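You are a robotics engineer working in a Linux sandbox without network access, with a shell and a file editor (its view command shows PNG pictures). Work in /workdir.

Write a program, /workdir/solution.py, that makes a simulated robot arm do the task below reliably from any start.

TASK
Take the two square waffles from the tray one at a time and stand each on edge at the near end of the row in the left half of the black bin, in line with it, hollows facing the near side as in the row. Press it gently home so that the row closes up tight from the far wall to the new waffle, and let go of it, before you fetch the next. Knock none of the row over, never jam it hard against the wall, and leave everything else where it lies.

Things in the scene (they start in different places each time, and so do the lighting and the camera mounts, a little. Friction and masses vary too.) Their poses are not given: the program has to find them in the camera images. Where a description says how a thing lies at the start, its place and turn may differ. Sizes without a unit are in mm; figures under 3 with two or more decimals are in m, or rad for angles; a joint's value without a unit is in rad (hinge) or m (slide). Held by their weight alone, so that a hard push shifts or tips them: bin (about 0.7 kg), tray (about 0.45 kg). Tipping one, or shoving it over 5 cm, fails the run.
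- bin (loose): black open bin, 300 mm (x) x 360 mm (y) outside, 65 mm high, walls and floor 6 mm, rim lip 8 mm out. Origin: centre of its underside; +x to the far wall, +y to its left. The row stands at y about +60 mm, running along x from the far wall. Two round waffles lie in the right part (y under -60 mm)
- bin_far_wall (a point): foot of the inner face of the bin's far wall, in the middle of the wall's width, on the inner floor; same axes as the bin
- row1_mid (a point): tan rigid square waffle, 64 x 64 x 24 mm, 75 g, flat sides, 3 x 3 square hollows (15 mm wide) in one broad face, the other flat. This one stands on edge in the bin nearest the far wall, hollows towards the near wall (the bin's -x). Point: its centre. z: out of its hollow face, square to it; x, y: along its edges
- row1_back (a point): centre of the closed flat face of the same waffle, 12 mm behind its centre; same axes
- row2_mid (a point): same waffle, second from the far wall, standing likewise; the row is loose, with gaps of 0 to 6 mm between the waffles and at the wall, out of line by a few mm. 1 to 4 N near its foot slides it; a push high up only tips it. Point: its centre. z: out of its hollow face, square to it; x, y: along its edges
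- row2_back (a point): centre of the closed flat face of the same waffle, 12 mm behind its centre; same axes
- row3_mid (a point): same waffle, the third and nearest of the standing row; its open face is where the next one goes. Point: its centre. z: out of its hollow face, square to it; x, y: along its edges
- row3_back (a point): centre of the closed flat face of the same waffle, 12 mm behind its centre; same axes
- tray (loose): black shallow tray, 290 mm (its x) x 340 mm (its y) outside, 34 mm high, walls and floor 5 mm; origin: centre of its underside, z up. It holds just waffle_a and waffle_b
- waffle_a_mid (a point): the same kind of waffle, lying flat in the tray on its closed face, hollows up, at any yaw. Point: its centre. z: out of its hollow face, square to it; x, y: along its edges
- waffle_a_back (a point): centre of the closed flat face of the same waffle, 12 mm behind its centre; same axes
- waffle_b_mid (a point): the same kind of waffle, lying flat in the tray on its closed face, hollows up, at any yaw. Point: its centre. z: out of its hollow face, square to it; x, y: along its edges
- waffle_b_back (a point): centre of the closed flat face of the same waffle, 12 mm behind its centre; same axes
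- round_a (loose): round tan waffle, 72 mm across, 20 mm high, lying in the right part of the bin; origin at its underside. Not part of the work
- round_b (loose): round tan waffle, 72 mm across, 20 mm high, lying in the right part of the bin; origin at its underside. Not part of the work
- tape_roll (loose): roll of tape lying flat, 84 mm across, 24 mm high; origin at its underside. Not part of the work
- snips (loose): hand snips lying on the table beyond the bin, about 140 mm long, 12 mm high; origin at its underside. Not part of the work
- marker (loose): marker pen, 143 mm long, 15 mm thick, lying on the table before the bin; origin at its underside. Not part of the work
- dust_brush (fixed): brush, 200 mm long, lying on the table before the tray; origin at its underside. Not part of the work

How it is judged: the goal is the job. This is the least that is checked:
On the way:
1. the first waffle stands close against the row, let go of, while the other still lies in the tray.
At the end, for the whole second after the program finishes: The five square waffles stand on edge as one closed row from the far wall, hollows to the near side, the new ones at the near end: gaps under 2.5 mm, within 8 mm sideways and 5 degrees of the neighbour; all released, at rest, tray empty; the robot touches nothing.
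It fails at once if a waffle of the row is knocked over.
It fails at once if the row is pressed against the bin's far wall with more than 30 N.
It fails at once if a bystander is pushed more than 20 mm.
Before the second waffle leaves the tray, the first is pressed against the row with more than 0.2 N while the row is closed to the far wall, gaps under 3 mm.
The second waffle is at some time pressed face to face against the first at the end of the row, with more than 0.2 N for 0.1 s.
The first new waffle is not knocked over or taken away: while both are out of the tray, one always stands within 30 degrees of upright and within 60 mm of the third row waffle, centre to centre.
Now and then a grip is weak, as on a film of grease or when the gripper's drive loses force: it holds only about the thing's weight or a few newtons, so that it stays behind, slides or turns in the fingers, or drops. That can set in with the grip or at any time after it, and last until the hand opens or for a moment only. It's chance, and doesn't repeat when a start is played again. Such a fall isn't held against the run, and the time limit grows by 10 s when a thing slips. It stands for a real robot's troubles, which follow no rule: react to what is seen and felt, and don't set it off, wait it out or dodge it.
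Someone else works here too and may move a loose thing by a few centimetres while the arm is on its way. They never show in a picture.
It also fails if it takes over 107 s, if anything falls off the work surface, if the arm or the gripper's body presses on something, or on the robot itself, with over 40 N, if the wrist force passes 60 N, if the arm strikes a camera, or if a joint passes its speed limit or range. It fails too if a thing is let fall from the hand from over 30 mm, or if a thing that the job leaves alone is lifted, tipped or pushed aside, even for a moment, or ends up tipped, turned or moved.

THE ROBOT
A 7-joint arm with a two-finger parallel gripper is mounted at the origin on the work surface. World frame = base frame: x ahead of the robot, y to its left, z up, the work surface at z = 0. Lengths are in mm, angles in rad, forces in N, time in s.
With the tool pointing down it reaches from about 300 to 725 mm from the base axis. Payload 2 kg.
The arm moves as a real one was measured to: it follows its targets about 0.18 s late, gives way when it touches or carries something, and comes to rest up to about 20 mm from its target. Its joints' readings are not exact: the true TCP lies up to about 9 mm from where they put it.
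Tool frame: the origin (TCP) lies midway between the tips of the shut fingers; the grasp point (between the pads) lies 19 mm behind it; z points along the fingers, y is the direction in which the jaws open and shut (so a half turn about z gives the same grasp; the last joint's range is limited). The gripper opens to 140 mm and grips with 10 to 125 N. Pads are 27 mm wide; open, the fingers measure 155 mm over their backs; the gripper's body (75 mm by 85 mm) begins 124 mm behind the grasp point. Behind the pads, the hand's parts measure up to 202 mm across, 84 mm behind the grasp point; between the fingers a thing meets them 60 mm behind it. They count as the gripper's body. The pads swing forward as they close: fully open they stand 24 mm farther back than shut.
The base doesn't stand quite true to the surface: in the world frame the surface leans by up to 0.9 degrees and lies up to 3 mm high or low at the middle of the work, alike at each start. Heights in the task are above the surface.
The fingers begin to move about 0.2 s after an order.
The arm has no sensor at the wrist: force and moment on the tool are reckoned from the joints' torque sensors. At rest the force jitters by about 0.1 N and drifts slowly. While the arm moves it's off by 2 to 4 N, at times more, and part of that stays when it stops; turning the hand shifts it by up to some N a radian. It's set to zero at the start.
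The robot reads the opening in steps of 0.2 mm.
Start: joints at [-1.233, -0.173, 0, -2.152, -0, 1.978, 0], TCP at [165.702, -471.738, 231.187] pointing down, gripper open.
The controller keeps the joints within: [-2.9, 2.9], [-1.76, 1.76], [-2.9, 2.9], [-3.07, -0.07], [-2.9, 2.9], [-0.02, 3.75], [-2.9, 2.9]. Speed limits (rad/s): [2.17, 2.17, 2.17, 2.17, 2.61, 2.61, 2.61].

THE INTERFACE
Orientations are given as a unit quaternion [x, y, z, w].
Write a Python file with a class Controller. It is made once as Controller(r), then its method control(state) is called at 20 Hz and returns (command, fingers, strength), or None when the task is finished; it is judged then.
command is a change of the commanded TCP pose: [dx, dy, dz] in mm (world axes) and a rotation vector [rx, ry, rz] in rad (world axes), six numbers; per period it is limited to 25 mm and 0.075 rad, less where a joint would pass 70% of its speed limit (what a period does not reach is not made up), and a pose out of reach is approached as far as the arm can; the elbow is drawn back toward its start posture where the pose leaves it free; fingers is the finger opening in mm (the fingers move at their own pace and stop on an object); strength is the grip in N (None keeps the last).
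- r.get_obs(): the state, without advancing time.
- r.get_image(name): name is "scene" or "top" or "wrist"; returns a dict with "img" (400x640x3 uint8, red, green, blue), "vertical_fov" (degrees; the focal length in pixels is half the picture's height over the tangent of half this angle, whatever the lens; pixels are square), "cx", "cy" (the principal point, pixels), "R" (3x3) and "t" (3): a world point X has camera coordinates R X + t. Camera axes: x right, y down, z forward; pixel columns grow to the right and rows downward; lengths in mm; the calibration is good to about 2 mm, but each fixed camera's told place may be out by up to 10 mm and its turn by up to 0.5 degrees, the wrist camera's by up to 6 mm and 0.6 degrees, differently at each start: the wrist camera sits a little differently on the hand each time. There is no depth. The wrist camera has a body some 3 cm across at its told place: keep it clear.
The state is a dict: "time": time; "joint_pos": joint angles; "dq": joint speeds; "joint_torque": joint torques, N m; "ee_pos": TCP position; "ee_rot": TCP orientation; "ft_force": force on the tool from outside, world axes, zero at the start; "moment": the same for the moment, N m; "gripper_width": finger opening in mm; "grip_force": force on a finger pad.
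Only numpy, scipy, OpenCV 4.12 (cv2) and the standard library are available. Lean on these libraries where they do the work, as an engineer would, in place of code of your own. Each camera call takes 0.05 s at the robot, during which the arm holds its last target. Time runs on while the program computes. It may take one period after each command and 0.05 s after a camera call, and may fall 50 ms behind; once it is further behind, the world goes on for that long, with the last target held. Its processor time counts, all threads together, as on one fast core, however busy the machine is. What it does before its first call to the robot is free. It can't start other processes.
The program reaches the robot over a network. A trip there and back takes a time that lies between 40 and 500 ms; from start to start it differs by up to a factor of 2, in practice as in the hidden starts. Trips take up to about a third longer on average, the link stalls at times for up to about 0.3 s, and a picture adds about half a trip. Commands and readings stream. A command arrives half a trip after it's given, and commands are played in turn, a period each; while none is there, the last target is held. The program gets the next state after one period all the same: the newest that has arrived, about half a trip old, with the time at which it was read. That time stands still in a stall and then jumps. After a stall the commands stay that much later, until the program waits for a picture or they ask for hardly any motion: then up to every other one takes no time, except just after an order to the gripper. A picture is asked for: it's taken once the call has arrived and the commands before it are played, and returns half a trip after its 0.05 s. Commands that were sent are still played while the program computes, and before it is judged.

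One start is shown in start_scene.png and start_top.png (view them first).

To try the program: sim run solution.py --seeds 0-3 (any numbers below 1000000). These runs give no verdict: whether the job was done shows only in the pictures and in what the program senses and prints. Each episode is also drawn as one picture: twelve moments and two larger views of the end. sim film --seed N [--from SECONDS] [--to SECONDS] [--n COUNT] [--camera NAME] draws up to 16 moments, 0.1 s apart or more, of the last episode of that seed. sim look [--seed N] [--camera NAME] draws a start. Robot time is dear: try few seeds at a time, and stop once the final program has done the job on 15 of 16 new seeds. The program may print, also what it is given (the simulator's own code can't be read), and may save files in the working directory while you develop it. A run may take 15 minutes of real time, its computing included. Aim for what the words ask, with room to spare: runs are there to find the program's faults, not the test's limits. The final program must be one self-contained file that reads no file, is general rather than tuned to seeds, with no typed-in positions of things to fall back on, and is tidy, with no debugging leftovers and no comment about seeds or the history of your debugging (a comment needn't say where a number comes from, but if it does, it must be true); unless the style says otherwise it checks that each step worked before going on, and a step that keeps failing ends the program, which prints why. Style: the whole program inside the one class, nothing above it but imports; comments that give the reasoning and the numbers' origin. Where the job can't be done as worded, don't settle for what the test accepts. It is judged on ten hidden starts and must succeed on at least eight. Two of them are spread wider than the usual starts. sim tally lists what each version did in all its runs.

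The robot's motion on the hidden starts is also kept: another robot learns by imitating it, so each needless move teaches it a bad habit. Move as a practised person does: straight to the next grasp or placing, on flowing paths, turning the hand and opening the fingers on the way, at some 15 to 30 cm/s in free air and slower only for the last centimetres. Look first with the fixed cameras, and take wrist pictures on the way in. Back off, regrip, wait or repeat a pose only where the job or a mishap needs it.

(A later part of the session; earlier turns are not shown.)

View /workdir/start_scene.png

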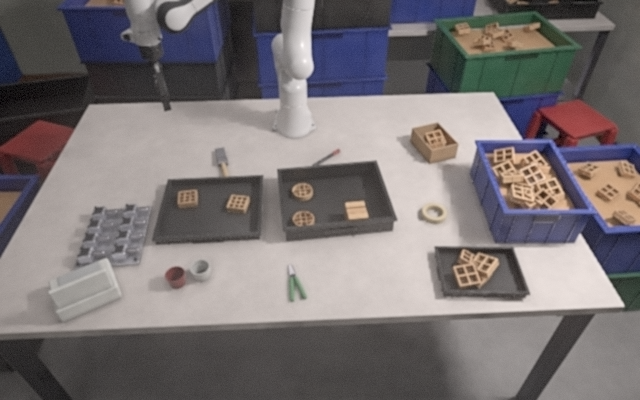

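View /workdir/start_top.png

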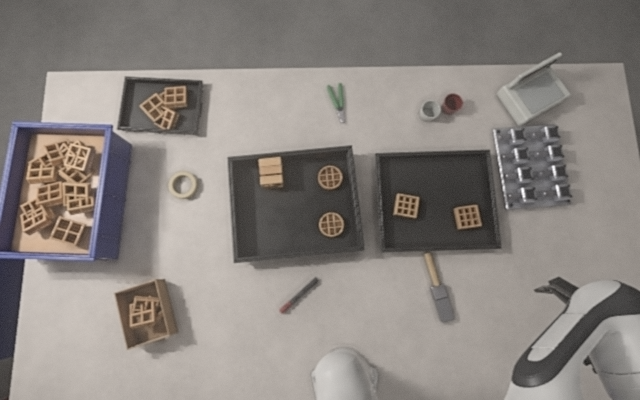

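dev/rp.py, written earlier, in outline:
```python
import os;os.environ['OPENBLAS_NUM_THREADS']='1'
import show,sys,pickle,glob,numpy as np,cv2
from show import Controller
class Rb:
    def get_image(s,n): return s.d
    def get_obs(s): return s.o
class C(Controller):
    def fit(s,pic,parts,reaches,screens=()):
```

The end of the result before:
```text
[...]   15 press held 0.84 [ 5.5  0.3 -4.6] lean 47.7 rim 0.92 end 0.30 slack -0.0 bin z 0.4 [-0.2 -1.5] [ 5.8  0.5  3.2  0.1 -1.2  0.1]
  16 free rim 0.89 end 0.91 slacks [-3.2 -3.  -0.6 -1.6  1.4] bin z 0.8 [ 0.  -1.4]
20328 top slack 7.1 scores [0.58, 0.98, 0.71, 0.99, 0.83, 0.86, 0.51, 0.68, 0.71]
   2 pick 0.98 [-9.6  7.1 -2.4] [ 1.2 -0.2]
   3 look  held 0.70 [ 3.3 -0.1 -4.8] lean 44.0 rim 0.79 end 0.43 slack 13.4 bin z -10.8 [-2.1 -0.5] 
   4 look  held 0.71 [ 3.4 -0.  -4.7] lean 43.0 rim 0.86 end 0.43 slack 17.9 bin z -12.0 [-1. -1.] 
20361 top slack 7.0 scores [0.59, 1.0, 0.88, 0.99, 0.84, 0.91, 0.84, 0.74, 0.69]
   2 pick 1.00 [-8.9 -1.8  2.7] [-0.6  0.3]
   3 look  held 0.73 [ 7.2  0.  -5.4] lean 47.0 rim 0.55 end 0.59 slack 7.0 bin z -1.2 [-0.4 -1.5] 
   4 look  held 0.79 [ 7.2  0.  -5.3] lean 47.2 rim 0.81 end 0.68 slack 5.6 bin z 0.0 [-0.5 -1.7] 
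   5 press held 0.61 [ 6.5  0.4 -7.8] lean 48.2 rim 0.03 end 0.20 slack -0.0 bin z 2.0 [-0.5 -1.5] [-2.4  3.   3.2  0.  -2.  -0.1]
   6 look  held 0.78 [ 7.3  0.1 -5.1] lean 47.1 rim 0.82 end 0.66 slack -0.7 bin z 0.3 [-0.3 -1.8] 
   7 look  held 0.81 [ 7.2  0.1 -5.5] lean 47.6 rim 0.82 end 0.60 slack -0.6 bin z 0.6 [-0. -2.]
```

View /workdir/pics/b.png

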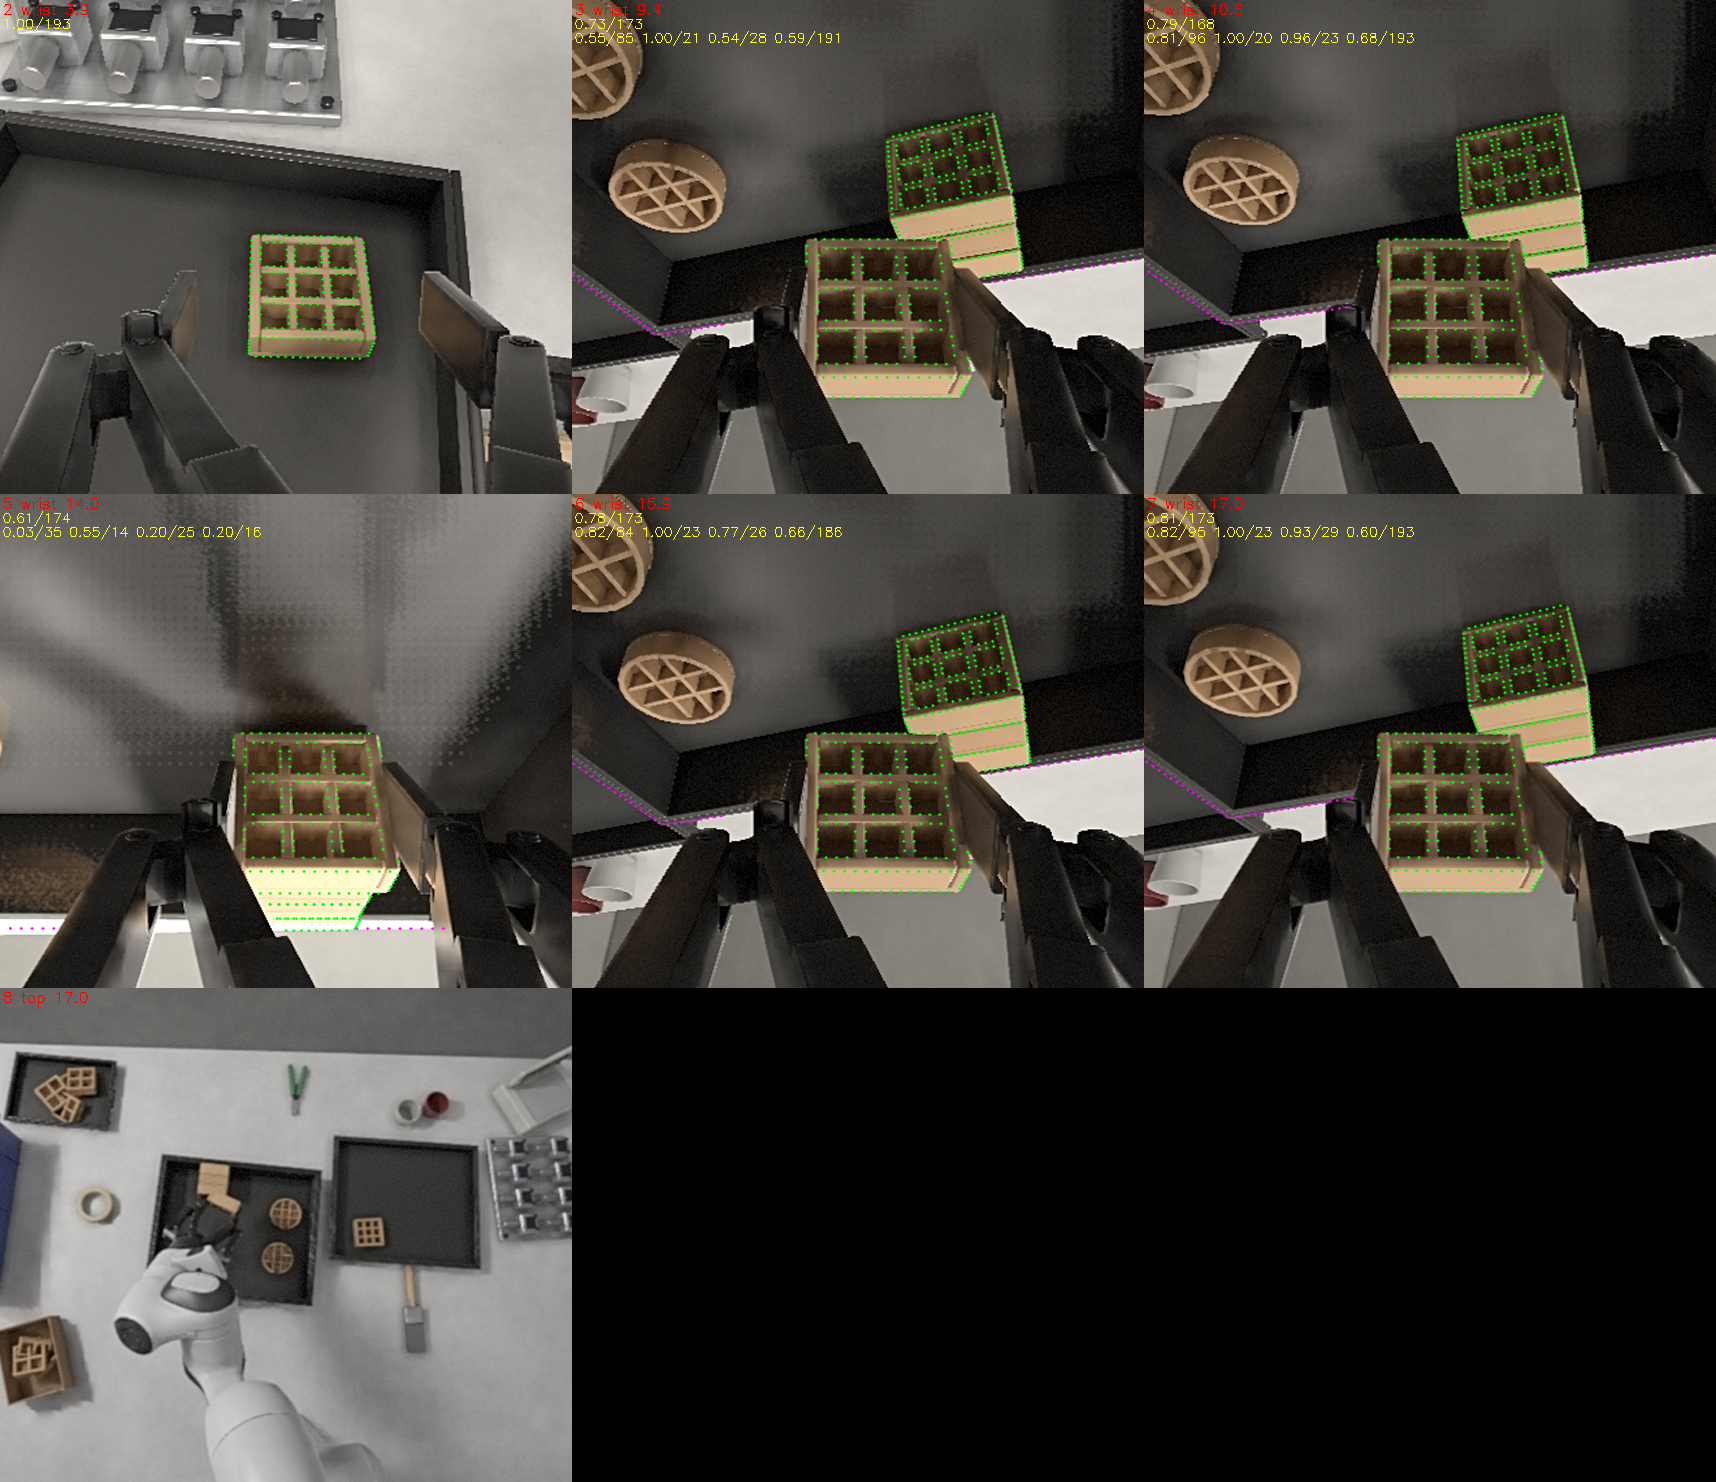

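```bash
cd /workdir/dev; cat > cal.py <<'E'
from rp import *
from itertools import product
stall={('19925',3):-1.7,('19925',7):-2.5,('20473',3):-5,('20473',11):-3,('20361',4):-.3}
def look(c,L,i):
    r=c.robot;r.d=L['shots'][i][2];r.o=L['obs'][i-2];snap=pickle.loads(L['ev'][i]);vars(c).update(snap);c.holding=True;c.idx=i;c.F=[]
    return c.wrist_picture()
if __name__=='__main__':
  for (n,i),s in stall.items():
    L=show.load(n);c=C(Rb());pic=look(c,L,i);c.measure_held(pic);c.measure_row(pic,c.row,True)
    t=L['shots'][i][1];mk=[k['mark'] for k in L['ticks'] if k['st']['time']>t+2.6][0]
    print(n,i,'stall',s,'new home',c.difference(c.tool_at(0),mk)[:3].round(1))
  # signed residual by edge class on well-lit pick pictures
  acc={}
  for n,i in (('20508',2),('20508',11),('20473',2),('20473',10),('20328',2),('20361',2)):
    L=show.load(n);c=C(Rb());pic=look(c,L,i);p=c.find_waffle(pic,c.last_seen,np.radians([0]),60,[])
    pt,al,out=c.visible_edges(pic,p,pic.screens,True)
    X=c.apply(p.T,pt);px=c.project(pic,X);d=c.project(pic,c.apply(p.T,pt+al*.01))-px;nn=d[:,::-1]*[1,-1];nn/=np.linalg.norm(nn,axis=1)[:,None]
    ax=abs(nn).argmax(1);nn*=np.sign(nn[np.arange(len(nn)),ax])[:,None]
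    m,cl=c.find_edges(pic,px,nn,np.ones(len(px),bool),2,True)
    E=c.upright(c.between(pic.tool,p.T));loc=c.apply(np.linalg.inv(pic.tool@E),X)
    for k in range(len(m)):
        if cl[k]>.3 and abs(al[k,2])<.5: acc.setdefault((int(ax[k]),round(loc[k,1-ax[k]],1),round(loc[k,2],1)),[]).append(m[k])
  for k in sorted(acc):print(k,len(acc[k]),'%.2f +- %.2f'%(np.median(acc[k]),np.std(acc[k])))
  # straightness of the tray rim
  for n,i in (('19925',2),('20473',2),('20508',11)):
    L=show.load(n);c=C(Rb());pic=look(c,L,i);T=c.track_rim(pic,c.tray,c.TRAY,np.zeros(3));p=c.rim_part(T,c.TRAY,[9,9,9,.05,.05,.05]);c.fit(pic,[p],(4,3,2,2))
    pt,al,out=c.visible_edges(pic,p,pic.screens,True);px=c.project(pic,c.apply(p.T,pt));nn=c.project(pic,c.apply(p.T,pt+al*.01))-px;nn=nn[:,::-1]*[1,-1];nn/=np.linalg.norm(nn,axis=1)[:,None]
    nn*=np.sign(((c.project(pic,c.apply(p.T,pt+out*.01))-px)*nn).sum(1))[:,None];m,cl=c.find_edges(pic,px,nn,np.zeros(len(px),bool),3,True);ok=(cl>.5)&(px>4).all(1)&(px<[636,396]).all(1)
    print(n,p.T[2,3].round(1),np.degrees(p.T[:2,2]).round(1),[(int(a),int(b),round(float(x),1)) for (a,b),x in zip(px[ok][::5],m[ok][::5])])
E
python cal.py; python rp.py 20328 >/dev/null
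```

View /workdir/pics/b.png

```text
19925 3 stall -1.7 new home [ 2.3  0.3 -1.4]
19925 7 stall -2.5 new home [ 0.2 -0.2 -0.9]
20473 3 stall -5 new home [-1.2 -0.2 -0.4]
20473 11 stall -3 new home [-1.4 -0.1  0.9]
20361 4 stall -0.3 new home [ 4.  -0.2 -2.2]
(0, np.float64(-31.7), np.float64(11.7)) 90 -0.33 +- 0.26
(0, np.float64(-26.5), np.float64(12.0)) 54 0.10 +- 0.62
(0, np.float64(-11.5), np.float64(10.5)) 54 -0.00 +- 0.30
(0, np.float64(-7.5), np.float64(10.5)) 54 0.04 +- 0.17
(0, np.float64(7.5), np.float64(10.5)) 54 0.03 +- 0.39
(0, np.float64(11.5), np.float64(10.5)) 54 -0.09 +- 0.19
(0, np.float64(26.5), np.float64(12.0)) 54 0.24 +- 0.19
(0, np.float64(31.7), np.float64(11.7)) 90 0.17 +- 0.22
(1, np.float64(-31.7), np.float64(11.7)) 90 -0.05 +- 0.26
(1, np.float64(-26.5), np.float64(12.0)) 54 0.01 +- 0.39
(1, np.float64(-11.5), np.float64(10.5)) 54 0.32 +- 0.26
(1, np.float64(-7.5), np.float64(10.5)) 54 0.13 +- 0.18
(1, np.float64(7.5), np.float64(10.5)) 54 0.14 +- 0.21
(1, np.float64(11.5), np.float64(10.5)) 54 0.02 +- 0.17
(1, np.float64(26.5), np.float64(12.0)) 54 0.39 +- 0.26
(1, np.float64(31.7), np.float64(-11.7)) 90 -0.74 +- 0.76
(1, np.float64(31.7), np.float64(11.7)) 90 -0.28 +- 0.29
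19925 1.6 [ 1.4 -1.3] [(483, 394, 0.4), (484, 340, 0.1), (488, 217, -0.1), (490, 185, -0.2), (490, 157, -0.2), (491, 132, -0.2), (492, 109, -0.1), (493, 88, -0.2), (17, 160, 0.6), (43, 134, -0.0), (66, 110, -0.3), (87, 88, -0.3), (106, 69, 0.1), (123, 51, -0.1), (139, 34, -0.2), (154, 19, -0.1), (123, 318, 0.1), (79, 305, -0.1), (36, 292, -0.2), (482, 76, 0.1), (450, 70, 0.1), (419, 65, -0.1), (388, 59, 0.2), (358, 54, -0.0), (328, 49, -0.1), (300, 43, 0.1), (271, 38, 0.3), (244, 34, 0.1), (217, 29, 0.1), (190, 24, 0.0), (164, 19, 0.3)]
20473 -5.4 [-0.9 -0. ] [(536, 109, 0.0), (502, 106, 0.0), (469, 102, 0.1), (436, 99, -0.2), (403, 95, 0.2), (371, 92, -0.1), (339, 89, -0.1), (307, 85, 0.1), (275, 82, -0.0), (243, 79, -0.1), (540, 112, 0.0), (547, 136, 0.1), (554, 162, -0.0), (563, 191, 0.0), (572, 223, 0.1), (582, 259, -0.1), (207, 95, 0.3), (186, 142, 0.1), (169, 182, -0.1), (149, 229, -0.0), (132, 267, -0.1), (113, 311, 0.3), (91, 361, -0.0)]
20508 -8.1 [2.2 1. ] [(116, 95, -0.0), (150, 96, 0.2), (184, 98, -0.1), (218, 99, 0.1), (252, 101, -0.2), (285, 102, 0.0), (319, 104, -0.2), (352, 105, 0.1), (385, 106, 0.0), (417, 108, -0.1), (7, 364, -0.1), (26, 314, 0.1), (44, 269, -0.0), (59, 230, 0.0), (73, 195, 0.1), (86, 163, 0.0), (97, 134, 0.1), (107, 108, -0.3), (473, 228, 0.0), (466, 195, 0.1), (459, 165, 0.0), (453, 137, 0.0), (447, 112, -0.2)]
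```

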